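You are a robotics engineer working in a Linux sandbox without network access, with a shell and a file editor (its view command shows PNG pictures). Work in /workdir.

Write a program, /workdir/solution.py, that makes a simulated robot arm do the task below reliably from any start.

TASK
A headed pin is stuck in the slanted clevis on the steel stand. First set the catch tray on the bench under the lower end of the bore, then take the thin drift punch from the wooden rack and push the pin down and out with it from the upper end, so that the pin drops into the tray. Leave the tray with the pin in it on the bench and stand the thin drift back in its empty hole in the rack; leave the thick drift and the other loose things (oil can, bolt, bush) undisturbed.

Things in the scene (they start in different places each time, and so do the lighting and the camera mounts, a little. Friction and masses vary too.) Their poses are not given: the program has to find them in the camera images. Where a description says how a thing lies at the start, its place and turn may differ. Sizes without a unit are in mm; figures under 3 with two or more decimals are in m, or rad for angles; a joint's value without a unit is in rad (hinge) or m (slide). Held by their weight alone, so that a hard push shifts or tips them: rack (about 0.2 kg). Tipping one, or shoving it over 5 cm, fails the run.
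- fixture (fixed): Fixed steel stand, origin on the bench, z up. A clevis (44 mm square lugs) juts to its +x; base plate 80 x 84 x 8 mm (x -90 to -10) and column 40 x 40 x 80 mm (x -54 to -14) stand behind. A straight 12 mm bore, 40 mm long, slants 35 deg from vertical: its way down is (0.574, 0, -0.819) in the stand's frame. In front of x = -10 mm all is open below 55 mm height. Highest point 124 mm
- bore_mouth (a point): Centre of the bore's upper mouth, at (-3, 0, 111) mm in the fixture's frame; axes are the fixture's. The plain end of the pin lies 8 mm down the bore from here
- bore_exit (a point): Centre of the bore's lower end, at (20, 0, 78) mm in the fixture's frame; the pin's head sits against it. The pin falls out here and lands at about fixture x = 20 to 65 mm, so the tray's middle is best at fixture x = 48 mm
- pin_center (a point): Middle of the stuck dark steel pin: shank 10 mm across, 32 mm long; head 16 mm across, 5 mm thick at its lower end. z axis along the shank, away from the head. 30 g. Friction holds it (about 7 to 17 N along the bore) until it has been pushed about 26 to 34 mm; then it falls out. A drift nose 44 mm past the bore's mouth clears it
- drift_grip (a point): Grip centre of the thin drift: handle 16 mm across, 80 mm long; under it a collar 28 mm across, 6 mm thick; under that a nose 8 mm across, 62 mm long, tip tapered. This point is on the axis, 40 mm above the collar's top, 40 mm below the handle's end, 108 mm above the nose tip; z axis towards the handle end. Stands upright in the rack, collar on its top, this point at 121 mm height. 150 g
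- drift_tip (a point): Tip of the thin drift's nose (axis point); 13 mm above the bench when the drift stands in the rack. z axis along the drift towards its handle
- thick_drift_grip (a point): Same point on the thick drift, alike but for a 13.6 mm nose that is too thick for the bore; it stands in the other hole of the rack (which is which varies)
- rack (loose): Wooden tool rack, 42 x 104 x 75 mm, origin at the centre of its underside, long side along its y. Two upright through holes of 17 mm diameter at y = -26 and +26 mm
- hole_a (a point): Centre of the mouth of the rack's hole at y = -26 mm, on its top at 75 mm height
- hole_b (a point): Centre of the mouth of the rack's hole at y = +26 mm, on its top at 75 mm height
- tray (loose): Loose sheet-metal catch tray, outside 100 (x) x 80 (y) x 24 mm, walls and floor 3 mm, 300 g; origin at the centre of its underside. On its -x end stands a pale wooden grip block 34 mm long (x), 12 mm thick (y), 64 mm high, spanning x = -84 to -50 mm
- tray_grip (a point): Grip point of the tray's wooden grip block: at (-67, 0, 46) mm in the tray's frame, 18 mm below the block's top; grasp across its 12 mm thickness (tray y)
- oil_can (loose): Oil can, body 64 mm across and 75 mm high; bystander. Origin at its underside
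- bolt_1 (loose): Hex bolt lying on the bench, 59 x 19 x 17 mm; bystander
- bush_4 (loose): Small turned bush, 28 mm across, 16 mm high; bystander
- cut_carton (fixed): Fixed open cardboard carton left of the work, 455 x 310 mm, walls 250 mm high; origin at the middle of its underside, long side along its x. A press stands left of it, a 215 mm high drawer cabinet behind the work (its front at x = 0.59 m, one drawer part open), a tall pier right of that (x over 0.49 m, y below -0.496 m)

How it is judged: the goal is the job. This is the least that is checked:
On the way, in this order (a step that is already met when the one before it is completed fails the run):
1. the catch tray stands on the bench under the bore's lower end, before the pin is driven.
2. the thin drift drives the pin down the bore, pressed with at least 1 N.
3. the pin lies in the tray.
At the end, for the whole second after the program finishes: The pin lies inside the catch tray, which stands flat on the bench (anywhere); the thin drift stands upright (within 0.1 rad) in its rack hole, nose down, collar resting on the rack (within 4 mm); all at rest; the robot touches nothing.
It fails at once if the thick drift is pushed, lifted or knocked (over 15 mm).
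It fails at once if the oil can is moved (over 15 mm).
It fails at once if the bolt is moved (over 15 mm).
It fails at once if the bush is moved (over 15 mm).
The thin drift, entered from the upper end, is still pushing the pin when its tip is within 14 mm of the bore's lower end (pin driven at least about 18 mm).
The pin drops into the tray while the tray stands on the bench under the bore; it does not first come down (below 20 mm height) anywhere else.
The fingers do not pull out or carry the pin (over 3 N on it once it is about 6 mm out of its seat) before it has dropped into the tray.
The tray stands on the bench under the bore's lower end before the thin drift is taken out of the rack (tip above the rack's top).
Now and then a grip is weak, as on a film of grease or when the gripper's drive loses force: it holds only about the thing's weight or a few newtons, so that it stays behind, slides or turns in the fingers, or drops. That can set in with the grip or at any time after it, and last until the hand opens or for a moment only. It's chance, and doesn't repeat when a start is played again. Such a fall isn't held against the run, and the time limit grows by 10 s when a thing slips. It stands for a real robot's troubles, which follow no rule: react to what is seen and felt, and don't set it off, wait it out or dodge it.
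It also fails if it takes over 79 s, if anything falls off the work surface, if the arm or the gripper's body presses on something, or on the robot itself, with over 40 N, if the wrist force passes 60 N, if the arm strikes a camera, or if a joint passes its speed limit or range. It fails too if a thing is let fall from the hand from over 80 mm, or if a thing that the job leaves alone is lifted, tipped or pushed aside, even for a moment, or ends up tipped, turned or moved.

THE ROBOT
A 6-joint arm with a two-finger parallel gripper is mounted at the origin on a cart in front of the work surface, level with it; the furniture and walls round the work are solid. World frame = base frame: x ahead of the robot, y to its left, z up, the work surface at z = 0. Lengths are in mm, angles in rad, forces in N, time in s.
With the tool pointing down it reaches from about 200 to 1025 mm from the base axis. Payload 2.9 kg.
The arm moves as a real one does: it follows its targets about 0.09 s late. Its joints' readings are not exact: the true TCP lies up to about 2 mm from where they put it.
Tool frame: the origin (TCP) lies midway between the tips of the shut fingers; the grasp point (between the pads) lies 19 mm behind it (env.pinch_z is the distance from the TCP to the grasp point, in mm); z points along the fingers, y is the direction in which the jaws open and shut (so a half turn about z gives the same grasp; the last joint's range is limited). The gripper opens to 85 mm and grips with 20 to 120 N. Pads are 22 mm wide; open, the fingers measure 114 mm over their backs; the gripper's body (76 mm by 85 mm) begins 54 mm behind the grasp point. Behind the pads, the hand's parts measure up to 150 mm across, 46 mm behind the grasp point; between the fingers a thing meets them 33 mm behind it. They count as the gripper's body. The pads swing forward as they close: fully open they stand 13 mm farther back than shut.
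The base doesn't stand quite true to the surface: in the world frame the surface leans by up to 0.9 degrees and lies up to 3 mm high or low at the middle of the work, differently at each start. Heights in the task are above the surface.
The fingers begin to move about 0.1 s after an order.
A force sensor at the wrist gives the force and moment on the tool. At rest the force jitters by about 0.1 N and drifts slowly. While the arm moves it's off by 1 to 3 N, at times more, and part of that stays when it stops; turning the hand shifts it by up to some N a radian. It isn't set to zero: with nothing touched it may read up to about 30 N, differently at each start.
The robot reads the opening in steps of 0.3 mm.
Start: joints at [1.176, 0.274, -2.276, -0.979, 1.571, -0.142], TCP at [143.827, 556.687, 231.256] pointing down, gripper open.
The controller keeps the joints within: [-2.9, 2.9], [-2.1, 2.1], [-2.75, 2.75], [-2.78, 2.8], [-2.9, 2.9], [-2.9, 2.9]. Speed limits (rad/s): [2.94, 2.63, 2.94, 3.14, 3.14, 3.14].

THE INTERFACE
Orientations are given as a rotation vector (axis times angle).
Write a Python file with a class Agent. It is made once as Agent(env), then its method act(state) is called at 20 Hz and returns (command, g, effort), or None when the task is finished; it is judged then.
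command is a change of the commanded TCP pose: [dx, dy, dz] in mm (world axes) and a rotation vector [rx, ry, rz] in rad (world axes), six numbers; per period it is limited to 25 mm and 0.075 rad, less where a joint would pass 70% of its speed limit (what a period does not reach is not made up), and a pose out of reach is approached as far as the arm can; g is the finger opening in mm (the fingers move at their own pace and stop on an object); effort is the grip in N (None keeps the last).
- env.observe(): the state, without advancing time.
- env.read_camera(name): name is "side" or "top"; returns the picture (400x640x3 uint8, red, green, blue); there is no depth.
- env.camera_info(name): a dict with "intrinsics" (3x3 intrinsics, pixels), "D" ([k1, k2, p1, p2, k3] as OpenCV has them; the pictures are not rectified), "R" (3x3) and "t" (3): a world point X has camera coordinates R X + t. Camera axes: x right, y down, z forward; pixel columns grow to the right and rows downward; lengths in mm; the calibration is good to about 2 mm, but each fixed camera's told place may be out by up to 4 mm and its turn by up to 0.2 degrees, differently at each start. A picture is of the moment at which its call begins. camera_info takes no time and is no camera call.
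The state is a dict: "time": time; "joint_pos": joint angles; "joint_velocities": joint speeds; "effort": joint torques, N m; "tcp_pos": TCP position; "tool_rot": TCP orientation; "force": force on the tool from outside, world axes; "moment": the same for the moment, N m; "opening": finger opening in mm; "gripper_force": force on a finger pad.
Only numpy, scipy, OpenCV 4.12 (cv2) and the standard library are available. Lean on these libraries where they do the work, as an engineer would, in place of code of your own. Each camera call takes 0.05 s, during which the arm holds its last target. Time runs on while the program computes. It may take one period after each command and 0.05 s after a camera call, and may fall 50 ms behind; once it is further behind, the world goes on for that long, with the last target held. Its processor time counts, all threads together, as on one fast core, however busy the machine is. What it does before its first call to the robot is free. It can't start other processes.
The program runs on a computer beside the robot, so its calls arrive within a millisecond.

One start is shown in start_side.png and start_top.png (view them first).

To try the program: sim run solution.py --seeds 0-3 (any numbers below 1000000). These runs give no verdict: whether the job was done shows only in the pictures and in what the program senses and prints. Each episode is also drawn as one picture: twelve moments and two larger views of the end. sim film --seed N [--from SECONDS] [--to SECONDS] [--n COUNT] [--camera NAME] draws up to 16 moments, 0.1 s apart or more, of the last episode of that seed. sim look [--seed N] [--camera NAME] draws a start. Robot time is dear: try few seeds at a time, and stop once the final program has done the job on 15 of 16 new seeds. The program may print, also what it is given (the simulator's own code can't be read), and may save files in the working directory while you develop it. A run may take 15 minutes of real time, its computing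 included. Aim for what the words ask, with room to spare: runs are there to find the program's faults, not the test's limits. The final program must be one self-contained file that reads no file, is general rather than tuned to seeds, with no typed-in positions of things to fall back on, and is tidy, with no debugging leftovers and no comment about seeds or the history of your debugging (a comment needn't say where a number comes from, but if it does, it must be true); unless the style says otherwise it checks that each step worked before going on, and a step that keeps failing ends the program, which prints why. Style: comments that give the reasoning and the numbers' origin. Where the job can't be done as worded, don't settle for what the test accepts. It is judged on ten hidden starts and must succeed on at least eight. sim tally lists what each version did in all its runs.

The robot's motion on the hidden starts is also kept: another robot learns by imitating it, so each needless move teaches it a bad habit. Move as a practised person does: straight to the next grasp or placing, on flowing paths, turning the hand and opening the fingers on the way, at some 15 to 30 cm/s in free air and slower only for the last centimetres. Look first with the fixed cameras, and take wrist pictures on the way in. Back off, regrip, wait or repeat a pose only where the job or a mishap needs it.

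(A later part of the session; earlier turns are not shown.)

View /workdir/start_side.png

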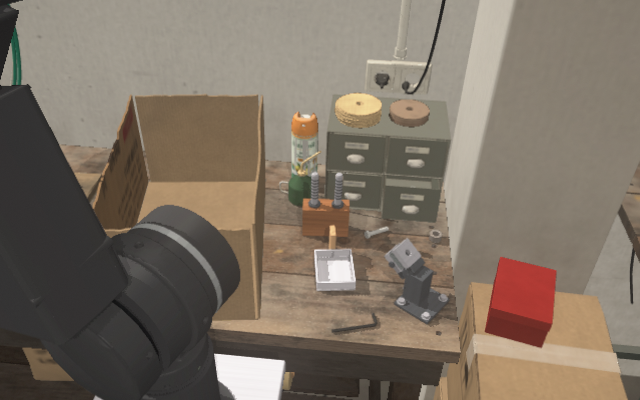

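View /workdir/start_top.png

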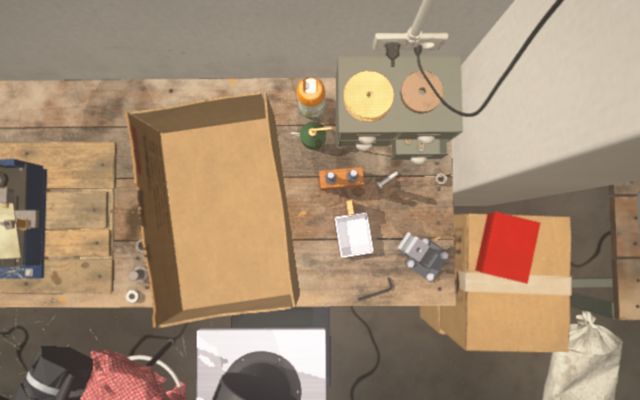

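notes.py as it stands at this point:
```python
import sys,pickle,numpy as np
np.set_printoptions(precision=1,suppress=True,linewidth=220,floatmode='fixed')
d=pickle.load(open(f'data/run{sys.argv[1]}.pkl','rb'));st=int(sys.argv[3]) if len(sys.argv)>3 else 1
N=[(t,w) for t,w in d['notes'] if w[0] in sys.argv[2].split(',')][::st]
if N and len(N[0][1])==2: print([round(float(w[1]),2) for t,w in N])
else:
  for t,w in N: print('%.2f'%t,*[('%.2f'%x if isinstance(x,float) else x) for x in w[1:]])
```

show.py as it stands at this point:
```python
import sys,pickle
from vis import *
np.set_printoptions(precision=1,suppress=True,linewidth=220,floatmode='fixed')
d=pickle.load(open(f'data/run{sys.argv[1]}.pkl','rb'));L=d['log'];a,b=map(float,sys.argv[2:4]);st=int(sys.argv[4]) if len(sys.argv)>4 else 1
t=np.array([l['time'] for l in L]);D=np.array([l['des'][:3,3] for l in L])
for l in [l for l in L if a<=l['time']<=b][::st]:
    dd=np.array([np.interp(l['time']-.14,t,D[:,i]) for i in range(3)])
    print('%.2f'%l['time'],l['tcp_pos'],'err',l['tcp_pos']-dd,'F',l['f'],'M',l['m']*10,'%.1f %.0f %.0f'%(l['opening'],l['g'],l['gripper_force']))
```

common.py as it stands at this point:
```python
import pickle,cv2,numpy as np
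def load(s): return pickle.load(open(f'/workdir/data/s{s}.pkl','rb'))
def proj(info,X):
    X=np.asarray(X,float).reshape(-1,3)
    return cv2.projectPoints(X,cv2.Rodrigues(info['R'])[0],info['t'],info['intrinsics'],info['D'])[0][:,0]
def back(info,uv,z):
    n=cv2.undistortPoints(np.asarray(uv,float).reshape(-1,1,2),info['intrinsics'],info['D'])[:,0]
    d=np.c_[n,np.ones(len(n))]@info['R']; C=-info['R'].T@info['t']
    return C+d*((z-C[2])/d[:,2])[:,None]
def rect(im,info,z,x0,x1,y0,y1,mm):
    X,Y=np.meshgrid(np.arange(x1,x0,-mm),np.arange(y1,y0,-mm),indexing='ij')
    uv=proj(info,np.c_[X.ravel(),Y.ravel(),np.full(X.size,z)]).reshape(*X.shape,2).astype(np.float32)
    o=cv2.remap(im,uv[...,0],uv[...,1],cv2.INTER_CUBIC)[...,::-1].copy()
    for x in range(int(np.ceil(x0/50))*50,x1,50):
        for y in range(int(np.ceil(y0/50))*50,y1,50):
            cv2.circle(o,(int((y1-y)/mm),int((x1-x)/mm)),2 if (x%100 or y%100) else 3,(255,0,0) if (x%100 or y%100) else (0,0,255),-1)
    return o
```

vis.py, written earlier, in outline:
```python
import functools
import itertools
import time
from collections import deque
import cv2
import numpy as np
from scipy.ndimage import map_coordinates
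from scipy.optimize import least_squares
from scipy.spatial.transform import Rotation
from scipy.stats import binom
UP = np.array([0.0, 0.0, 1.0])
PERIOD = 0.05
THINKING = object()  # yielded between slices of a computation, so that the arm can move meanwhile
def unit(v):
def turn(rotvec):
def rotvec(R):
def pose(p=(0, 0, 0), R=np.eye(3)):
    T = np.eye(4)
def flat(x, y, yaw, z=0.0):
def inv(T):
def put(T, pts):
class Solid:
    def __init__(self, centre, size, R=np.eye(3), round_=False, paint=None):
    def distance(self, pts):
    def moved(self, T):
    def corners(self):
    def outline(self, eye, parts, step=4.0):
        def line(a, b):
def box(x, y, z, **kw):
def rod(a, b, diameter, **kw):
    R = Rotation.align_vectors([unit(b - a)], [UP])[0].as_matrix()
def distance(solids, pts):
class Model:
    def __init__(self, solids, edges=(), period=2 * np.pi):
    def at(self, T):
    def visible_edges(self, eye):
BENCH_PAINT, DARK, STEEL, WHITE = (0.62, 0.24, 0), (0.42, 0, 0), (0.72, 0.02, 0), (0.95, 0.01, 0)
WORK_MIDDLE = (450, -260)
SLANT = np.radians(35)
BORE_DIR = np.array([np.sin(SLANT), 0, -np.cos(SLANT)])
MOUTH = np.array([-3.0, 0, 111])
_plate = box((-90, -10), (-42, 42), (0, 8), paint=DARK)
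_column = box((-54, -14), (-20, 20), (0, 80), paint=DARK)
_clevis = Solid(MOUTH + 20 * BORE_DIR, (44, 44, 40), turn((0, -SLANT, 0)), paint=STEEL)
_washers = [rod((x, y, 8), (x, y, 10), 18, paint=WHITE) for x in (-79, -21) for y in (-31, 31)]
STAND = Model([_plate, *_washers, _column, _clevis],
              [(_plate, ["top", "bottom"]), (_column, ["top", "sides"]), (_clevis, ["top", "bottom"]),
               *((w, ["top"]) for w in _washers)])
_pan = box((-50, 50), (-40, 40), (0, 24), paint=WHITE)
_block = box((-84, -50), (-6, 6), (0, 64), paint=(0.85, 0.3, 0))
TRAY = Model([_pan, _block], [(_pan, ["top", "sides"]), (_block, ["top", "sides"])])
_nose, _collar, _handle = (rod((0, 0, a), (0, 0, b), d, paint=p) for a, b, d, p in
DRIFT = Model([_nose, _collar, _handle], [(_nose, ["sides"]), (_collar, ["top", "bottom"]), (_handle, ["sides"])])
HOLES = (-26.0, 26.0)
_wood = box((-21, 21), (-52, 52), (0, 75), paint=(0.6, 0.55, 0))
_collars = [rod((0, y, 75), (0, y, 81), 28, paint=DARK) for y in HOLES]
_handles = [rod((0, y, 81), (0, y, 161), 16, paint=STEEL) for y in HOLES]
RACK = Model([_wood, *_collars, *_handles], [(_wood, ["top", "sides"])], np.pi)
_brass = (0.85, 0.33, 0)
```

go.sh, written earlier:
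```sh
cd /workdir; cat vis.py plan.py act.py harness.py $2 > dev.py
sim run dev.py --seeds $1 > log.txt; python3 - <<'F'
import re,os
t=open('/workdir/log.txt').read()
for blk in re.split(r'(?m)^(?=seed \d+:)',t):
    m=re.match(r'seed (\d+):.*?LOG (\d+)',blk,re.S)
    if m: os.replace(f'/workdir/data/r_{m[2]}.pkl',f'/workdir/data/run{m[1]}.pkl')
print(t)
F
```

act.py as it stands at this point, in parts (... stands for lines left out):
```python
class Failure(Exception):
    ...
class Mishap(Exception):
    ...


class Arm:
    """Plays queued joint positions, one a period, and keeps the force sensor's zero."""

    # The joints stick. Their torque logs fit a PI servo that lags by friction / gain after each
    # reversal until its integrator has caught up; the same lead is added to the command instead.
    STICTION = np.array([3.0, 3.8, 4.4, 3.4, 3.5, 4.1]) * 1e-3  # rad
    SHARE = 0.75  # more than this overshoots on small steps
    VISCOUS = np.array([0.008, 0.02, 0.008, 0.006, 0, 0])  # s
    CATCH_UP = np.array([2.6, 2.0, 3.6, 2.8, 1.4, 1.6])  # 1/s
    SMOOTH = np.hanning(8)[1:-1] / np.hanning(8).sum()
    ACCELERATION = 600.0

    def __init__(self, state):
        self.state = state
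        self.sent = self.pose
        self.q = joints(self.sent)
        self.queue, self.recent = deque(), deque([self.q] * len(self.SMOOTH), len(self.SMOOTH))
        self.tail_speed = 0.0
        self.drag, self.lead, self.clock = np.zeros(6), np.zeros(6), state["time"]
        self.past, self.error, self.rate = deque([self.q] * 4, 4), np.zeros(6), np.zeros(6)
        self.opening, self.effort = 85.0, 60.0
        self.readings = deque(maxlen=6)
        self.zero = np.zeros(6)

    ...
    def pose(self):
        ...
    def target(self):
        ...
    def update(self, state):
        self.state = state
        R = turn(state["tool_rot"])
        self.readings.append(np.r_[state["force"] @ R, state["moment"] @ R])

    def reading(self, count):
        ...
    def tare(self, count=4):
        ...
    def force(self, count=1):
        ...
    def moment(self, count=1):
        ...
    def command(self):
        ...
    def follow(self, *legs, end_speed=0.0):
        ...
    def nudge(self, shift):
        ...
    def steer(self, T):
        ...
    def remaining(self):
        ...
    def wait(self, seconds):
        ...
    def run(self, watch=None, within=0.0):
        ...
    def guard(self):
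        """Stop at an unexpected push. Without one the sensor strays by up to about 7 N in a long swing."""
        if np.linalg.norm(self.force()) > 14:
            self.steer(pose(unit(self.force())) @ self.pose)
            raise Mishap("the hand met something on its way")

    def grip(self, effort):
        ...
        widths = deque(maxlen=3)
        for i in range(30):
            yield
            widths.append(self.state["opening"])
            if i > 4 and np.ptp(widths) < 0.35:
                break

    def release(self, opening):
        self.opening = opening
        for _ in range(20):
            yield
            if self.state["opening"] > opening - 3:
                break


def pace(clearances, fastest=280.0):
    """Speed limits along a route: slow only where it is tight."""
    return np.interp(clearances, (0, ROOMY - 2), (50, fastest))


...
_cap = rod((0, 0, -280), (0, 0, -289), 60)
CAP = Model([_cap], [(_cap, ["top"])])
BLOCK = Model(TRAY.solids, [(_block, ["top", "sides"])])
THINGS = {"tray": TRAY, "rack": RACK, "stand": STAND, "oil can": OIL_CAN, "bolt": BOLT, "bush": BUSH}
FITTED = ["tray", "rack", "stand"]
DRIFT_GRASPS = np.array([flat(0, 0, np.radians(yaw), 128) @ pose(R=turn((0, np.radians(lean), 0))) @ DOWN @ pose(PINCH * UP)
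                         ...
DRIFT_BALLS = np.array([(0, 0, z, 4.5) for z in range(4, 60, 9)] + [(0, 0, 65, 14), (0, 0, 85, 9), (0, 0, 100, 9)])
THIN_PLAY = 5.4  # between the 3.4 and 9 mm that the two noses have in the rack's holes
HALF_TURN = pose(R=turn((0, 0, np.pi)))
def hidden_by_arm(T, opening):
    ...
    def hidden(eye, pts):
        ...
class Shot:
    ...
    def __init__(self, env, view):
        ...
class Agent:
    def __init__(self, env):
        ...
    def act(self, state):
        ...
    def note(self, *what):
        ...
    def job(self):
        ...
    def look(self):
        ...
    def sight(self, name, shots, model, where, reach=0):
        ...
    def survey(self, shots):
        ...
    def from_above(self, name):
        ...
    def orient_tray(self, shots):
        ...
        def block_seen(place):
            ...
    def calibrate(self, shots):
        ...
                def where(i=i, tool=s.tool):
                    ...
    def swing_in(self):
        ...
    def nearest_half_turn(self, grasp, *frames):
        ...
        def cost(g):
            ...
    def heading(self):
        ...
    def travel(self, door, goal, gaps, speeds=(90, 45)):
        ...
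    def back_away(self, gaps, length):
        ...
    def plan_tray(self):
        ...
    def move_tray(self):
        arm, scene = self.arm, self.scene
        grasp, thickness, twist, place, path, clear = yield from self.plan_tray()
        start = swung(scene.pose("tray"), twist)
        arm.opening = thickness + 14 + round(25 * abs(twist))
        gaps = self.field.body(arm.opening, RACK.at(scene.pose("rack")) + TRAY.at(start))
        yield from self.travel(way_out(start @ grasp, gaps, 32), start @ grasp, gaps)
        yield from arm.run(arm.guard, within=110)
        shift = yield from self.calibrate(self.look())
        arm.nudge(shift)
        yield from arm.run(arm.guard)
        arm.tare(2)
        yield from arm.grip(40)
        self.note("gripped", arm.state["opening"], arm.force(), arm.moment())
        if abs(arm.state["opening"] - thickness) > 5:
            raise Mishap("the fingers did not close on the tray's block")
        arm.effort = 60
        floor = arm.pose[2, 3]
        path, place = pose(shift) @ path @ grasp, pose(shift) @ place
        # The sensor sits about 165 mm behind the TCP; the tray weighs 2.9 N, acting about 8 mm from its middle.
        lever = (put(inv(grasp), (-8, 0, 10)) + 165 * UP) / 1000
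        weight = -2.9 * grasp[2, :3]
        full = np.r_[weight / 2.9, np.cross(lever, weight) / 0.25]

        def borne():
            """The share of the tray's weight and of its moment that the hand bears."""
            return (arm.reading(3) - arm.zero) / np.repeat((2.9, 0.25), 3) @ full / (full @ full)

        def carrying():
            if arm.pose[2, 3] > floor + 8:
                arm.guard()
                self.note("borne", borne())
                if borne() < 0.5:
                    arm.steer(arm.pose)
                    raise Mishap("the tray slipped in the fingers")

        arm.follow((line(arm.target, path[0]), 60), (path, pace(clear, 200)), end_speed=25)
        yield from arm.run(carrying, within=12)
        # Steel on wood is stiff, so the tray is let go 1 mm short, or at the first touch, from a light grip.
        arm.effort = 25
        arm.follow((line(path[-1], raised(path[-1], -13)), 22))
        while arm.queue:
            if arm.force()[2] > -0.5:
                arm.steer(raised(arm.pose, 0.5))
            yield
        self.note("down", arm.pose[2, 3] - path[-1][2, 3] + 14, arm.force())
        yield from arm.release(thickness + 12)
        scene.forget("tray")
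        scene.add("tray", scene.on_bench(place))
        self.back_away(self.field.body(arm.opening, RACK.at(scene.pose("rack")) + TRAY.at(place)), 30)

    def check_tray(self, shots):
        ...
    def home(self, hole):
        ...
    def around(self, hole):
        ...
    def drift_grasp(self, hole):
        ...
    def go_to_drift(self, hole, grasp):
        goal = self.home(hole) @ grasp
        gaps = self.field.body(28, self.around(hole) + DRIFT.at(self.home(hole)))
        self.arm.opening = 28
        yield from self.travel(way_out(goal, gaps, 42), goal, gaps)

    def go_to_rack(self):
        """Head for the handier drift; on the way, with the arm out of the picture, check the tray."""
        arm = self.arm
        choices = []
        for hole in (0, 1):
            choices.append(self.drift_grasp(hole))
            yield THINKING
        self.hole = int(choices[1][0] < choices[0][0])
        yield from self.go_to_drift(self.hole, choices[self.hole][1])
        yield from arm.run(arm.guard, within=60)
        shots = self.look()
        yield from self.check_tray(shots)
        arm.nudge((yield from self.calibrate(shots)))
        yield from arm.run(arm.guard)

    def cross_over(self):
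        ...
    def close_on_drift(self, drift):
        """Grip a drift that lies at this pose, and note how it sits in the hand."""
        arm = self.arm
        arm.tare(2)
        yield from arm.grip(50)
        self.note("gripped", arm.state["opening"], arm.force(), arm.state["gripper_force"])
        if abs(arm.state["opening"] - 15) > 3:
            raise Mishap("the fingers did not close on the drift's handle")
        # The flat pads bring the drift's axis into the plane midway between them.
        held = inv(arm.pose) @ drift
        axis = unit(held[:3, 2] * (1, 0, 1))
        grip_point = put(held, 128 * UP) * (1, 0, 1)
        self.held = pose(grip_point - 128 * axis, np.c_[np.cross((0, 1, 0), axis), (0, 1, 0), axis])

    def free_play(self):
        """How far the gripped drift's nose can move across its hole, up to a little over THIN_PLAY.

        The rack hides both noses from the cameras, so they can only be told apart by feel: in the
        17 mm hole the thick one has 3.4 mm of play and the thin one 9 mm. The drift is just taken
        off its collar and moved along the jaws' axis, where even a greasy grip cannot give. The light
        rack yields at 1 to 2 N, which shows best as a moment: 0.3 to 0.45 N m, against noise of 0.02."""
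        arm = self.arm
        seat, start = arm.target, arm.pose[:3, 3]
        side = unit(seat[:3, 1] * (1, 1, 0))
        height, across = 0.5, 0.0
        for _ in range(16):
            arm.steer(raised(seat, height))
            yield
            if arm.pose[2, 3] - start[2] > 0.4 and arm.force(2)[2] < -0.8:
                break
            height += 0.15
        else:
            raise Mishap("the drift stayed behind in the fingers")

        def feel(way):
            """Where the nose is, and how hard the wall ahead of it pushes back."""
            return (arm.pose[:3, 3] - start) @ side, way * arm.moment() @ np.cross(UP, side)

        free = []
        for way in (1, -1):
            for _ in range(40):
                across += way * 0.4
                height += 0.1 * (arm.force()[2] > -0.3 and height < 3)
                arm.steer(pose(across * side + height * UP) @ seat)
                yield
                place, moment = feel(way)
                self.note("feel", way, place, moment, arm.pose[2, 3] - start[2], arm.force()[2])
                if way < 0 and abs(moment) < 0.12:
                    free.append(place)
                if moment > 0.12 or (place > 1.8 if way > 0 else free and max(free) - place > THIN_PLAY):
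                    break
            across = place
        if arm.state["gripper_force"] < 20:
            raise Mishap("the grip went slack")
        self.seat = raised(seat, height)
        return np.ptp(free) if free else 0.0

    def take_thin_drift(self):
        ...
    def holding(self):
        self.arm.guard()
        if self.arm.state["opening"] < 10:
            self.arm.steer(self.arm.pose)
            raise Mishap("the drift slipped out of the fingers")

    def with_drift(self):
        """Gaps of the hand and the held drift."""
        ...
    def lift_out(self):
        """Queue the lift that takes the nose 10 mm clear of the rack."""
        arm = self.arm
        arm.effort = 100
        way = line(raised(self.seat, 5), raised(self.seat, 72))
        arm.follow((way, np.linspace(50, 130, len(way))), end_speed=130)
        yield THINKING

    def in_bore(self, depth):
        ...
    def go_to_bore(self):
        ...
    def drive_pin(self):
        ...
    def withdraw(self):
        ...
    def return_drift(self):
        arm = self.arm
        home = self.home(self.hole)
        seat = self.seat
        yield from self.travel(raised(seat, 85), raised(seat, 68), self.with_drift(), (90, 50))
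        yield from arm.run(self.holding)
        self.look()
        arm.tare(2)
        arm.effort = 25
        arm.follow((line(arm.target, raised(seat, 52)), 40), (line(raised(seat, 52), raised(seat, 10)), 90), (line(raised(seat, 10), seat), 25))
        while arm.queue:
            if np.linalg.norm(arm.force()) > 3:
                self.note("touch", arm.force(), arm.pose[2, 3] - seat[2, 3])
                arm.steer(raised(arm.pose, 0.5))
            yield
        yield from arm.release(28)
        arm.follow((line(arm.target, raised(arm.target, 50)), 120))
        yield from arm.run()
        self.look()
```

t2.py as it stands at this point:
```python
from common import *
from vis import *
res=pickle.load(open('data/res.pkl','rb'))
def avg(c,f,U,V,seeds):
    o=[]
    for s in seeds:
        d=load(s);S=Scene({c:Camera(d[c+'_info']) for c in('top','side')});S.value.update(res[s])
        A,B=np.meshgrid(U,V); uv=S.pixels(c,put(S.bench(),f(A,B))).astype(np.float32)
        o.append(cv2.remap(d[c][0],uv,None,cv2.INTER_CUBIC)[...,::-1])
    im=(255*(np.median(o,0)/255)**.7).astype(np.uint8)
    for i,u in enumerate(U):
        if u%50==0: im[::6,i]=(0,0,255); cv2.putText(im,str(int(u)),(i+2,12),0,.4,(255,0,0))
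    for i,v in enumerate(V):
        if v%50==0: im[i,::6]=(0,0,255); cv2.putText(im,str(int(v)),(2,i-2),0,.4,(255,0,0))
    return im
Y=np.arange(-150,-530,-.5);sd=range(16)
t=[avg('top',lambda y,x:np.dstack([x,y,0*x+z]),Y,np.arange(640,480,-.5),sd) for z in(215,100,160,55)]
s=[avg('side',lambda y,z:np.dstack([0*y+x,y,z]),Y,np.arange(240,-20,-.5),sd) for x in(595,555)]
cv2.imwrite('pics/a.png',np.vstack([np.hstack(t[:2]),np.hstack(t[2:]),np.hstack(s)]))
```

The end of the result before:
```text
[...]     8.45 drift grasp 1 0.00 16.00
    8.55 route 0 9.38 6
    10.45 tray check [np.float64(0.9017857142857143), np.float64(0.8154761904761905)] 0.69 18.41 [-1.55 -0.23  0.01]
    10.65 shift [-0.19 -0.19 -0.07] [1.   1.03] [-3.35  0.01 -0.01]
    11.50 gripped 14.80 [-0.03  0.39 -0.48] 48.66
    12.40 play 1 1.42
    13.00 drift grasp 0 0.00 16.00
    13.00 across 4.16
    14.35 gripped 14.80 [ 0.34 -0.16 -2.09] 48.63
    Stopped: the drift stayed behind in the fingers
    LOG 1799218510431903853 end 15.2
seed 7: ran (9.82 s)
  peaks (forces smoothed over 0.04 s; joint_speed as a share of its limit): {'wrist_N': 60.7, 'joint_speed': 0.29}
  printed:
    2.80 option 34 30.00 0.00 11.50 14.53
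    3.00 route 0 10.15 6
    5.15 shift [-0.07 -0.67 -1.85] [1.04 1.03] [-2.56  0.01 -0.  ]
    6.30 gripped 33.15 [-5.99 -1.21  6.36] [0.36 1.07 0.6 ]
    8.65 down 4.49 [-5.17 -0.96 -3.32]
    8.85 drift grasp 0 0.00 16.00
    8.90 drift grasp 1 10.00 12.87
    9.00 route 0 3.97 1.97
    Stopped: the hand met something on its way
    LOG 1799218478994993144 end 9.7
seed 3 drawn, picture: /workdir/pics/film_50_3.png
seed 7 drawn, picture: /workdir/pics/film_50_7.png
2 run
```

```bash
cd /workdir; python3 notes.py 3 feel;python3 notes.py 3 borne; python3 notes.py 7 borne; python3 show.py 3 14.3 15.2 3; python3 show.py 7 7.9 9.7 2; sim film --seed 7 --from 8.4 --to 9.8 --n 4
```

```text
11.90 1 -0.36 0.01 1.50 -1.41
11.95 1 -0.50 0.01 2.02 -1.54
12.00 1 -0.42 0.01 2.20 -1.33
12.05 1 0.02 0.02 2.01 -1.44
12.10 1 0.60 0.28 1.65 -0.84
12.15 -1 0.82 -0.27 1.65 -0.80
12.20 -1 0.63 -0.13 1.65 -1.83
12.25 -1 -0.06 0.08 1.82 -1.60
12.30 -1 -0.89 0.04 2.16 -0.95
12.35 -1 -1.47 0.00 2.23 -1.42
12.40 -1 -2.02 0.19 2.35 -0.99
[1.04, 0.96, 0.87, 0.8, 0.88, 0.97, 1.03, 1.03, 1.04, 1.12, 1.13, 1.1, 1.06, 1.06, 1.12, 1.11, 1.14, 1.18]
[1.16, 1.05, 1.03, 1.06, 1.12, 1.14, 1.15, 1.14, 1.15, 1.14, 1.12, 1.13, 1.18, 1.22, 1.22, 1.15, 1.09, 1.11, 1.1, 1.12, 1.03, 1.03, 1.01, 1.02, 0.97]
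14.30 [ 510.3 -227.2  119.8] err [-0.6  0.5  0.1] F [-0.3  0.1 -1.4] M [0.3 1.2 0.0] 14.8 0 49
14.45 [ 510.5 -227.3  119.8] err [-0.4  0.4 -0.0] F [0.3 0.1 2.4] M [ 0.2 -0.1  0.0] 14.8 0 49
14.60 [ 510.7 -227.4  119.7] err [-0.2  0.3 -0.8] F [-2.4  1.2  8.6] M [ 2.4  5.1 -0.0] 14.8 0 50
14.75 [ 510.8 -227.5  119.7] err [-0.1  0.2 -1.3] F [-3.5  2.0 13.5] M [ 3.7  7.6 -0.0] 14.8 0 50
14.90 [ 510.9 -227.6  119.7] err [ 0.0  0.1 -1.7] F [-4.6  2.2 18.6] M [4.9 9.7 0.1] 14.8 0 51
15.05 [ 510.8 -227.5  119.7] err [-0.2  0.3 -2.1] F [-2.0  1.0  8.6] M [2.9 3.8 0.1] 14.8 0 50
7.90 [ 433.4 -238.1   54.3] err [1.6 4.6 3.0] F [-4.7 -0.7 -3.7] M [-1.3 -2.3  0.5] 32.9 0 60
8.00 [ 431.1 -245.0   54.3] err [1.6 4.8 3.1] F [-5.2 -1.5 -3.0] M [-1.2 -2.3  0.6] 32.9 0 60
8.10 [ 429.6 -249.1   54.2] err [1.4 4.5 3.0] F [-5.7 -0.5 -3.5] M [-0.6 -1.9  0.5] 32.9 0 60
8.20 [ 428.7 -251.3   53.0] err [0.8 3.3 2.1] F [-4.9 -1.4 -3.4] M [-1.0 -2.5  0.6] 32.9 0 60
8.30 [ 426.9 -251.4   50.1] err [-1.0  3.2  0.4] F [-5.7 -1.0 -3.7] M [-0.3 -1.9  0.2] 32.9 0 60
8.40 [ 426.6 -252.2   47.2] err [-1.3  2.5 -0.5] F [-5.3 -1.0 -3.5] M [-0.7 -2.4  0.4] 32.9 0 60
8.50 [ 426.5 -252.6   44.7] err [-1.4  2.0 -0.9] F [-5.3 -1.1 -3.4] M [-0.7 -2.3  0.4] 32.9 0 60
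8.60 [ 426.6 -253.1   42.6] err [-1.2  1.6 -0.8] F [-5.2 -1.2 -3.0] M [-0.7 -2.4  0.4] 32.9 0 60
8.70 [ 426.9 -253.4   40.8] err [-1.0  1.3 -0.5] F [-5.1 -1.2 -3.6] M [-0.7 -2.3  0.4] 32.9 46 60
8.80 [ 427.2 -253.7   39.2] err [-0.7  1.0 -0.2] F [-4.7 -1.3  0.5] M [-0.3  1.1  0.4] 38.8 46 0
8.90 [ 427.2 -253.8   38.4] err [-0.6  0.9  0.0] F [-5.2 -1.0 -0.1] M [-0.3  1.3  0.4] 45.9 28 0
9.00 [ 427.2 -253.8   38.3] err [-0.6  0.9  0.0] F [-5.2 -0.8  0.1] M [-0.2  1.5  0.4] 45.9 28 0
9.10 [ 428.4 -254.8   39.2] err [ 0.5 -0.1 -0.2] F [-7.5 -1.9 -2.6] M [-1.3  3.8  1.2] 33.4 28 30
9.20 [ 428.9 -255.2   43.5] err [ 1.0 -0.5 -0.0] F [-4.9 -1.1 -4.7] M [-0.9 -2.6  0.4] 33.4 28 30
9.30 [ 429.0 -255.2   52.2] err [ 1.1 -0.6  1.5] F [-5.4 -1.0 -3.8] M [-0.7 -2.4  0.4] 33.4 28 30
9.40 [ 429.3 -255.5   62.2] err [ 1.4 -0.8  3.3] F [-5.3 -0.9 -3.4] M [-0.7 -2.2  0.4] 33.4 28 30
9.50 [ 430.2 -256.3   71.3] err [ 2.0 -1.8  4.3] F [-6.1 -1.3 -3.9] M [-0.5 -1.5  0.6] 33.4 28 30
9.60 [ 432.7 -255.3   80.3] err [ 2.8 -2.1  4.4] F [-5.5  0.4 -4.0] M [ 0.2 -2.3  0.1] 33.4 28 30
9.70 [ 435.6 -251.8   90.8] err [ 1.4 -2.0  3.5] F [ -3.9  -1.2 -14.4] M [  2.5 -17.1   1.3] 33.4 28 45
picture: /workdir/pics/part_0_7.png
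```

```bash
cd /workdir; python3 show.py 7 5.7 6.7 2; python3 - <<'E'
from common import *
from vis import *
np.set_printoptions(precision=1,suppress=True,linewidth=200)
d=pickle.load(open('data/run3.pkl','rb'));L=d['log']
t=np.array([l['time'] for l in L]);Q=np.array([joints(l['des']) for l in L]);q=np.array([l['joint_pos'] for l in L])
for k in range(len(t)):
    if 13.3<t[k]<15.2 and k%3==0: print('%.2f'%t[k],(q[k]-np.array([np.interp(t[k]-.14,t,Q[:,j]) for j in range(6)]))[:4]*1e3,(q[k]-q[k-1])[:4]*1e3,L[k]['effort'][:4])
E
```

```text
5.70 [ 455.5 -142.6   53.7] err [ 1.7 -3.3  6.6] F [ -0.9 -12.4  -3.7] M [-6.5  0.6 -1.0] 48.0 48 0
5.80 [ 455.0 -138.7   46.8] err [ 1.2 -1.9  4.5] F [ -1.8 -12.0  -3.5] M [-6.5  0.7 -1.0] 48.0 48 0
5.90 [ 454.3 -135.8   42.1] err [ 0.6 -0.6  2.8] F [ -1.4 -11.9  -3.4] M [-6.5  0.6 -1.0] 48.0 48 0
6.00 [ 454.5 -135.1   41.1] err [ 0.7 -0.2  2.5] F [ 0.3 -0.2  0.1] M [-0.0 -0.1 -0.1] 48.0 0 0
6.10 [ 454.8 -135.2   41.3] err [ 1.1 -0.3  2.7] F [ 0.1 -0.3  0.5] M [ 0.0 -0.1 -0.1] 42.0 0 0
6.20 [ 455.0 -135.3   41.4] err [ 1.2 -0.4  2.8] F [-5.9 -1.2  6.2] M [ 3.5 10.8  6.1] 33.2 0 39
6.30 [ 455.0 -135.3   41.4] err [ 1.2 -0.5  2.8] F [-6.0 -1.2  6.4] M [ 3.6 10.7  6.0] 33.2 0 39
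6.40 [ 455.0 -135.3   41.5] err [ 1.3 -0.5  2.9] F [-8.9 -1.5 13.1] M [ 9.1 16.3  8.9] 32.9 0 59
6.50 [ 455.0 -135.3   41.5] err [ 1.3 -0.5  2.5] F [-8.8 -1.7 13.2] M [ 9.1 16.4  9.0] 32.9 0 59
6.60 [ 454.2 -134.7   41.9] err [0.5 0.2 0.4] F [ 1.1 -1.1 -3.2] M [-4.2 -2.5 -0.3] 32.9 0 60
6.70 [ 453.2 -133.9   45.7] err [-0.6  1.0 -0.6] F [ 0.2 -0.1 -3.9] M [-3.3 -1.9  0.0] 32.9 0 60
13.35 [-0.3 -0.9 -2.7  0. ] [-3.2  0.6  3.8  4.4] [-23.7   9.1  35.9   0.1]
13.50 [-0.3 -0.3 -2.  -1. ] [-5.6  1.4  7.   5.4] [-19.    2.5  28.6   0.5]
13.65 [-0.3 -0.2 -2.6 -2. ] [-5.7  1.4  7.1  5.9] [-17.6   2.2  28.9   0.4]
13.80 [-0.1 -0.4 -3.4 -3.1] [-5.   1.4  6.8  5.4] [-14.4  -0.8  25.6   0.1]
13.95 [ 0.3 -0.5 -3.6 -4. ] [-2.3  0.7  3.5  2.8] [-10.8  -5.3  21.9  -0. ]
14.10 [ 0.8 -0.8 -2.9 -2.4] [-0.  -0.   0.5  0.7] [-13.2  -4.4  26.1   0. ]
14.25 [ 0.9 -0.8 -2.2 -1.5] [0.  0.  0.3 0.2] [-11.9  -5.2  27.6   0.2]
14.40 [ 0.8 -0.8 -1.4 -0.7] [-0.   0.   0.3  0.2] [-11.3 -43.1  27.9   0.2]
14.55 [ 0.8  1.3 -0.5 -1. ] [-0.   0.   0.4  0.5] [-11.  -93.9  26.    1.2]
14.70 [ 0.9  2.7  0.  -1.5] [0.  0.  0.2 0.3] [-11.1 -94.1  25.7   2.1]
14.85 [ 0.9  4.1  0.5 -2.2] [ 0.  -0.   0.2  0.3] [-11.2 -98.8  24.8   3. ]
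15.00 [ 0.9  4.9  0.8 -2. ] [-0.  -0.5  0.   1. ] [-11.3 -94.2  25.2   2.1]
15.15 [ 0.9  5.3  0.7 -1.4] [ 0.  -0.2  0.   0.5] [-11.3 -96.8  25.5   1.4]
```

```bash
cd /workdir; python3 - <<'E'
s=open('act.py').read()
s=s.replace("[3.0, 3.8, 4.4, 3.4, 3.5, 4.1]","[3.0, 5.0, 4.4, 3.4, 3.5, 4.1]")
s=s.replace("        self.zero = np.zeros(6)\n","        self.zero, self.usual = np.zeros(6), state[\"force\"]\n")
s=s.replace('''        R = turn(state["tool_rot"])
''','''        self.usual = 0.88 * self.usual + 0.12 * state["force"]
        R = turn(state["tool_rot"])
''')
s=s.replace('''        """Stop at an unexpected push. Without one the sensor strays by up to about 7 N in a long swing."""
        if np.linalg.norm(self.force()) > 14:
            self.steer(pose(unit(self.force())) @ self.pose)''','''        """Stop at a sudden push. The sensor strays by over 10 N in a long swing, but only slowly,
        so the push is measured from the last half second's mean."""
        push = self.state["force"] - self.usual
        if np.linalg.norm(push) > 8:
            self.steer(pose(1.5 * unit(push)) @ self.pose)''')
s=s.replace('''    def release(self, opening):
        self.opening = opening
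        for _ in range(20):
            yield
            if self.state["opening"] > opening - 3:
                break
''','''    def release(self, opening):
        self.opening = opening
        for _ in range(20):
            yield
            if self.state["opening"] > opening - 3:
                break
        self.usual = self.state["force"]
''')
s=s.replace('''        yield from arm.grip(40)''','''        yield from arm.grip(40)''').replace("        arm.effort = 60\n        floor","        floor")
s=s.replace('''                arm.guard()
                self.note("borne", borne())
                if borne() < 0.5:
                    arm.steer(arm.pose)
                    raise Mishap("the tray slipped in the fingers")
''','''                arm.guard()
                self.note("borne", borne())
                if borne() < 0.5:
                    arm.steer(arm.pose)
                    raise Mishap("the tray slipped in the fingers")
            else:
                arm.usual = arm.state["force"]
''')
s=s.replace('''        arm.effort = 25
        arm.follow((line(path[-1], raised(path[-1], -13)), 22))
        while arm.queue:
            if arm.force()[2] > -0.5:''','''        arm.follow((line(path[-1], raised(path[-1], -14)), 25))
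        while arm.queue:
            if (arm.state["force"] - arm.usual)[2] > 2:''')
s=s.replace('''        self.arm.opening = 28
        yield from self.travel(way_out(goal, gaps, 42), goal, gaps)''','''        yield from self.travel(way_out(goal, gaps, 42), goal, gaps)''')
s=s.replace('''        yield from arm.run(arm.guard, within=60)
''','''        yield from arm.wait(0.5)  # by now the fingers are off the tray's block
        arm.opening = 28
        yield from arm.run(arm.guard, within=60)
''')
s=s.replace('''        height, across = 0.5, 0.0
        for _ in range(16):''','''        height, across = 1.0, 0.0
        for i in range(16):''').replace("            height += 0.15\n        else","            height += 0.3 * (i > 3)\n        else")
s=s.replace("        arm.effort = 100\n","        arm.effort = 70\n").replace("        arm.effort = 25\n","").replace("arm.grip(50)","arm.grip(30)").replace('["gripper_force"] < 20','["gripper_force"] < 12')
open('act.py','w').write(s)
E
bash go.sh 3,7
```

```text
seed 3: ran (16.65 s)
  peaks (forces smoothed over 0.04 s; joint_speed as a share of its limit): {'wrist_N': 24.6, 'joint_speed': 0.31}
  printed:
    3.10 option 12 10.00 0.00 9.50 12.65
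    3.25 route 0 10.56 6
    5.40 shift [-2.05  1.9  -3.2 ] [1.03 1.03] [-3.67  0.01 -0.01]
    6.50 gripped 11.25 [-1.45  0.87  1.7 ] [0.12 0.35 0.03]
    8.45 down 4.08 [ 0.09 -0.12 -3.01]
    8.65 drift grasp 0 0.00 16.00
    8.65 drift grasp 1 0.00 16.00
    8.80 route 0 9.38 6
    10.70 tray check [np.float64(0.9017857142857143), np.float64(0.8273809523809523)] 0.68 18.77 [-1.97 -0.23  0.01]
    10.90 shift [-0.28 -0.03  0.04] [1.01 1.03] [-3.66  0.01 -0.01]
    11.75 gripped 15.10 [-0.08 -0.27 -1.39] 29.22
    12.60 play 1 2.38
    13.20 drift grasp 0 0.00 16.00
    13.20 across 4.16
    14.55 gripped 15.10 [-0.24  0.05 -1.61] 30.43
    Stopped: the drift stayed behind in the fingers
    LOG 1799218698131915943 end 15.3
seed 7: ran (25.25 s)
  peaks (forces smoothed over 0.04 s; joint_speed as a share of its limit): {'wrist_N': 31.71, 'joint_speed': 0.41}
  printed:
    3.15 option 34 30.00 0.00 11.50 14.53
    3.35 route 0 10.15 6
    5.50 shift [ 0.12 -0.72 -1.85] [1.04 1.04] [-2.56  0.01 -0.  ]
    6.70 gripped 33.15 [-2.17 -4.65  7.39] [-0.06  0.46  0.34]
    9.05 down 3.71 [-5.03 -0.65 -3.88]
    9.25 drift grasp 0 0.00 16.00
    9.25 drift grasp 1 10.00 12.85
    9.40 route 0 2.17 0.17
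    11.25 tray check [np.float64(1.0), np.float64(0.9107142857142857)] 0.76 14.22 [-0.33  1.18  0.01]
    11.45 shift [ 0.07 -0.2   0.05] [0.99 1.04] [-2.48  0.01 -0.01]
    12.35 gripped 15.10 [ 0.82 -0.46  0.05] 30.16
    13.50 play 0 4.49
    14.15 drift grasp 1 10.00 12.89
    14.15 across 4.93
    15.45 gripped 15.10 [-0.51 -0.35 -0.58] 30.02
    16.35 play 1 2.70
    16.95 drift grasp 0 0.00 16.00
    16.95 across 5.50
    18.25 gripped 15.10 [-0.36 -0.31 -0.93] 29.32
    19.50 play 0 4.98
    20.20 drift grasp 1 10.00 12.89
    20.20 across 5.50
    21.50 gripped 15.10 [ 0.15 -0.32  5.04] 29.19
    22.40 play 1 1.88
    22.95 drift grasp 0 0.00 16.00
    22.95 across 5.50
    Stopped: neither drift feels thin
    LOG 1799218749179217991 end 23.9
seed 3 drawn, picture: /workdir/pics/film_52_3.png
seed 7 drawn, picture: /workdir/pics/film_52_7.png
2 run
```

```bash
cd /workdir; python3 notes.py 7 feel | head -38 | paste - - ; python3 - <<'E'
from common import *
from vis import *
np.set_printoptions(precision=1,suppress=True,linewidth=200)
d=pickle.load(open('data/run3.pkl','rb'));L=d['log']
t=np.array([l['time'] for l in L]);Q=np.array([joints(l['des']) for l in L]);q=np.array([l['joint_pos'] for l in L])
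for k in range(len(t)):
    if 14.5<t[k]<15.4 and k%2==0: print('%.2f'%t[k],(q[k]-np.array([np.interp(t[k]-.14,t,Q[:,j]) for j in range(6)]))[:4]*1e3,(q[k]-q[k-1])[:4]*1e3,L[k]['effort'][:4],L[k]['f'])
E
```

```text
12.55 1 -0.29 0.00 0.98 -1.34	12.60 1 -0.40 0.00 1.37 -1.47
12.65 1 -0.24 0.02 1.60 -0.97	12.70 1 0.33 0.01 1.58 -0.96
12.75 1 1.01 0.00 1.49 -1.08	12.80 1 1.65 0.00 1.39 -1.12
12.85 1 2.19 -0.00 1.30 -1.48	12.90 -1 2.57 0.03 1.18 -1.47
12.95 -1 2.55 0.02 1.19 -1.37	13.00 -1 2.51 0.03 1.21 -1.29
13.05 -1 2.04 0.02 1.51 -1.26	13.10 -1 1.15 0.02 2.06 -1.06
13.15 -1 0.13 -0.02 2.68 -0.85	13.20 -1 -0.55 -0.00 2.77 -1.03
13.25 -1 -0.99 -0.01 2.35 -1.19	13.30 -1 -1.28 -0.01 1.72 -1.03
13.35 -1 -1.47 0.01 1.04 -1.09	13.40 -1 -1.65 0.00 0.48 -1.30
13.45 -1 -1.92 0.00 0.13 -0.99	13.50 -1 -2.30 0.23 0.01 2.87
15.70 1 0.32 -0.01 0.73 -1.61	15.75 1 0.29 -0.01 0.83 -1.63
15.80 1 0.39 -0.00 0.86 -1.71	15.85 1 0.89 0.00 0.69 -1.42
15.90 1 1.41 -0.01 0.64 -1.52	15.95 1 1.80 -0.00 0.75 -1.39
16.00 -1 2.21 -0.06 0.71 -1.42	16.05 -1 2.20 -0.05 0.72 -1.45
16.10 -1 2.18 -0.02 0.73 -1.51	16.15 -1 1.80 0.02 0.94 -1.48
16.20 -1 0.97 -0.00 1.43 -1.75	16.25 -1 0.21 0.01 1.76 -1.87
16.30 -1 -0.49 0.01 1.96 -1.51	16.35 -1 -0.98 0.29 1.76 -1.23
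18.45 1 -0.15 -0.02 1.06 -1.91	18.50 1 -0.33 -0.02 1.60 -1.70
18.55 1 -0.48 -0.01 2.10 -1.59	18.60 1 -0.58 0.02 2.54 -1.60
14.60 [ 0.8 -1.3 -1.4 -0.6] [0.  0.  0.3 0.3] [-11.3 -55.8  28.1   0.6] [-0.3  0.1 -1.4]
14.70 [ 0.8  1.9 -0.6 -2. ] [-0.   0.   0.6  0.6] [-11.1 -99.2  24.8   1.5] [-1.9  1.2  7.8]
14.80 [ 0.8  1.9 -0.2 -1.5] [0.  0.  0.1 0.1] [-11.2 -83.4  25.4   1.5] [-2.7  1.5  9.1]
14.90 [ 0.8  2.1 -0.2 -1.5] [-0.  -0.   0.   0.1] [-11.3 -90.8  27.1   2.6] [-2.8  1.4 11.4]
15.00 [ 0.9  3.9  0.2 -2.5] [ 0.  -0.   0.4  0.6] [ -11.4 -100.6   23.5    3.8] [-3.7  1.9 19.6]
15.10 [ 0.8  4.9  0.5 -2.1] [ 0.  -0.6  0.1  1.5] [-11.4 -94.7  23.7   2.5] [-2.1  1.2 13. ]
15.20 [ 0.8  5.6  0.4 -1.5] [ 0.  -0.6  0.   1.3] [-11.5 -96.8  24.1   1.6] [ 1.5 -0.4  5.3]
15.30 [ 0.9  6.2  0.2 -1. ] [ 0.  -0.7 -0.1  1.4] [ -11.4 -110.2   24.     0.6] [ 0.7 -0.6 -0.2]
```

```bash
cd /workdir; python3 - <<'E'
s=open('act.py').read()
s=s.replace("[3.0, 5.0, 4.4, 3.4, 3.5, 4.1]","[3.0, 6.0, 4.6, 3.4, 3.5, 4.1]").replace("[0.008, 0.02, 0.008, 0.006, 0, 0]","[0.008, 0.02, 0.014, 0.006, 0, 0]")
s=s.replace('''        height, across = 1.0, 0.0
        for i in range(16):
            arm.steer(raised(seat, height))
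            yield
            if arm.pose[2, 3] - start[2] > 0.4 and arm.force(2)[2] < -0.8:
                break
            height += 0.3 * (i > 3)
        else:
            raise Mishap("the drift stayed behind in the fingers")
''','''        height, across = 1.8, 0.0
        for i in range(24):
            arm.steer(raised(seat, height))
            yield
            rise = arm.pose[2, 3] - start[2]
            if rise > 0.8 and arm.force(2)[2] < -0.7:
                break
            if rise > 2.5 and i > 8:
                raise Mishap("the drift stayed behind in the fingers")
            height += 0.3 * (i > 4 and rise < 0.5)
''')
s=s.replace('''                across += way * 0.4
                height += 0.1 * (arm.force()[2] > -0.3 and height < 3)
''','''                rubbing = arm.force()[2] > 0  # the collar has sunk back onto the rack
                across += way * 0.4 * (not rubbing)
                height = min(height + 0.3 * rubbing, 4)
''')
s=s.replace("if moment > 0.12 or (place","if (moment > 0.12 and arm.force()[2] < 0) or (place")
open('act.py','w').write(s)
E
bash go.sh 3,7
```

```text
seed 3: ran (30.3 s)
  peaks (forces smoothed over 0.04 s; joint_speed as a share of its limit): {'wrist_N': 24.85, 'joint_speed': 0.31}
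  printed:
    3.00 option 12 10.00 0.00 9.50 12.65
    3.15 route 0 10.56 6
    5.15 shift [-2.43  2.23 -2.81] [1.02 1.03] [-3.28  0.01 -0.01]
    6.25 gripped 11.25 [-0.21 -1.55 -0.11] [-0.34  0.1   0.11]
    8.20 down 3.96 [ 0.21 -0.37 -3.07]
    8.40 drift grasp 0 0.00 16.00
    8.45 drift grasp 1 0.00 16.00
    8.55 route 0 9.38 6
    10.40 tray check [np.float64(0.9017857142857143), np.float64(0.8154761904761905)] 0.68 18.86 [-2.04 -0.23  0.01]
    10.60 shift [-0.27 -0.28 -0.14] [1.01 1.04] [-3.45  0.01 -0.01]
    11.50 gripped 15.10 [-0.34  0.24 -1.67] 29.78
    12.20 play 1 2.02
    12.80 drift grasp 0 0.00 16.00
    12.80 across 4.16
    14.15 gripped 15.10 [-0.09  0.6  -1.86] 30.65
    15.45 play 0 5.71
    15.45 roll 90.00 1.43
    15.55 route 0 10.94 6
    23.95 route 0 16.00 6
    LOG 1799218951750171716 end 28.9
seed 7: ran (16.3 s)
  peaks (forces smoothed over 0.04 s; joint_speed as a share of its limit): {'wrist_N': 36.58, 'joint_speed': 0.41}
  printed:
    3.00 option 34 30.00 0.00 11.50 14.53
    3.20 route 0 10.15 6
    5.40 shift [ 0.24 -0.61 -1.52] [1.04 1.03] [-2.23  0.01 -0.  ]
    6.55 gripped 33.15 [-2.56 -4.54  7.29] [-0.03  0.46  0.33]
    8.90 down 3.52 [-5.03 -1.65 -3.42]
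    9.10 drift grasp 0 0.00 16.00
    9.10 drift grasp 1 10.00 12.83
    9.25 route 0 2.17 0.17
    11.05 tray check [np.float64(1.0), np.float64(0.8928571428571429)] 0.73 14.04 [-0.37  1.45  0.01]
    11.25 shift [ 0.14 -0.33 -0.28] [0.99 1.04] [-2.48  0.01 -0.01]
    12.20 gripped 15.10 [ 0.99 -0.4  -0.01] 30.33
    Stopped: the grip went slack
    LOG 1799218911761489779 end 15.0
seed 3 drawn, picture: /workdir/pics/film_54_3.png
seed 7 drawn, picture: /workdir/pics/film_54_7.png
2 run
```

```bash
cd /workdir; python3 notes.py 3 push 4;python3 notes.py 3 pull 4; python3 show.py 7 12.2 15 5; python3 - <<'E'
from common import *
exec(open('vis.py').read())
d=pickle.load(open('data/run3.pkl','rb'));S=Scene({c:Camera(d['info'][c]) for c in d['info']});S.value.update(d['value'])
o=[]
for t,c,im,T in d['shots'][6:]:
    u=S.pixels(c,put(T,(0,0,70))).astype(int)-45
    o.append(cv2.resize((255*(cv2.getRectSubPix(im,(90,90),tuple(u+44.5))[...,::-1]/255)**.8).astype(np.uint8),None,fx=4,fy=4,interpolation=cv2.INTER_CUBIC))
cv2.imwrite('pics/a.png',np.vstack([np.hstack(o[::2]),np.hstack(o[1::2])]))
E
```

View /workdir/pics/a.png

```text
19.35 -5.18 0.10 [-0.1 -0.0 -0.1] [-0.0  0.3  0.1]
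19.55 -5.94 -0.05 [ 0.3 -0.2  0.1] [-0.0  0.3  0.1]
19.75 -2.52 0.15 [0.1 0.1 0.1] [-0.0  0.3  0.1]
19.95 -0.01 0.13 [-0.2  0.4  0.0] [-0.0  0.3  0.1]
20.15 2.39 0.12 [-0.4 -0.2 -0.3] [-0.0  0.3  0.1]
20.35 4.80 0.11 [-0.7  0.3 -0.3] [-0.0  0.3  0.1]
20.55 7.20 0.07 [ 0.1 -0.1  0.0] [-0.0  0.3  0.1]
20.75 9.60 0.43 [-0.2 -0.1 -0.2] [-0.0  0.3  0.1]
20.95 11.89 7.01 [0.2 0.5 0.3] [-0.0  0.3  0.1]
21.15 13.18 16.50 [-0.6  2.6  0.6] [-0.0  0.3  0.1]
21.35 16.57 16.75 [-0.7  2.2  0.4] [-0.0  0.3  0.1]
21.55 21.20 14.63 [-0.6  1.6  0.2] [-0.0  0.3  0.1]
21.75 25.54 14.14 [-0.3  1.8  0.5] [-0.0  0.3  0.1]
21.95 29.93 13.59 [0.0 1.4 0.6] [-0.0  0.3  0.1]
22.15 34.30 14.21 [0.3 1.3 0.7] [-0.0  0.3  0.1]
22.35 39.31 1.78 [ 0.4 -0.8 -0.1] [-0.0  0.3  0.1]
22.55 44.58 0.24 [ 0.2 -0.3 -0.0] [-0.0  0.3  0.1]
22.65 46.78 0.44 [ 0.3 -0.2  0.1] [-0.0  0.3  0.1]
22.95 48.26 -1.62 [ 1.0 -2.6 -0.4] [-0.0  0.3  0.1]
23.15 38.62 -0.69 [ 0.2 -0.1  0.1] [-0.0  0.3  0.1]
23.35 25.14 -1.04 [-0.4  0.8  0.0] [-0.0  0.3  0.1]
23.55 14.12 -0.53 [0.0 0.5 0.2] [-0.0  0.3  0.1]
23.75 2.65 -0.25 [ 0.1 -0.1  0.0] [-0.0  0.3  0.1]
12.20 [ 562.0 -141.4  122.3] err [ 0.1 -0.2  0.8] F [ 1.0 -0.4 -0.0] M [-0.5 -1.9  0.0] 15.1 0 30
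12.45 [ 562.7 -141.4  125.6] err [ 0.8 -0.2  2.3] F [-0.5 -0.3 -0.1] M [ 0.0  0.8 -0.1] 15.7 0 10
12.70 [ 562.0 -141.0  126.5] err [1.3 0.2 2.6] F [ 0.6 -0.1  0.1] M [-0.3 -1.0  0.1] 15.7 0 10
12.95 [ 560.4 -140.4  126.6] err [0.9 0.9 2.2] F [ 1.1 -0.1  1.3] M [-0.4 -2.7 -0.1] 15.7 0 10
13.20 [ 559.1 -139.9  126.0] err [-0.9  1.4  0.5] F [ 1.6 -0.5  1.5] M [-0.5 -3.5 -0.1] 15.7 0 11
13.45 [ 561.3 -140.8  127.0] err [0.4 0.4 1.6] F [ 0.0 -0.2  0.0] M [ 0.1  0.9 -0.1] 15.7 0 11
13.70 [ 561.7 -141.0  125.3] err [ 0.1  0.2 -0.2] F [ 0.6 -0.3  1.4] M [-0.1 -1.4 -0.1] 15.7 0 12
13.95 [ 561.6 -140.9  124.8] err [ 0.0  0.3 -0.6] F [ 1.4 -0.3  1.6] M [-0.0 -3.7 -0.1] 15.7 0 12
14.20 [ 561.6 -140.9  124.8] err [-0.0  0.3 -0.6] F [ 1.6 -0.3  1.6] M [-0.0 -3.7 -0.0] 15.7 0 12
14.45 [ 561.6 -140.9  124.8] err [ 0.0  0.3 -0.6] F [ 1.6 -0.2  1.4] M [ 0.0 -3.7 -0.1] 15.7 0 12
14.70 [ 561.6 -140.9  124.8] err [-0.0  0.3 -0.6] F [ 1.5 -0.3  1.4] M [-0.0 -3.6 -0.1] 15.7 0 11
14.95 [ 561.6 -140.9  124.8] err [ 0.0  0.3 -0.6] F [ 1.5 -0.3  1.3] M [-0.1 -3.5 -0.1] 15.7 0 11
```

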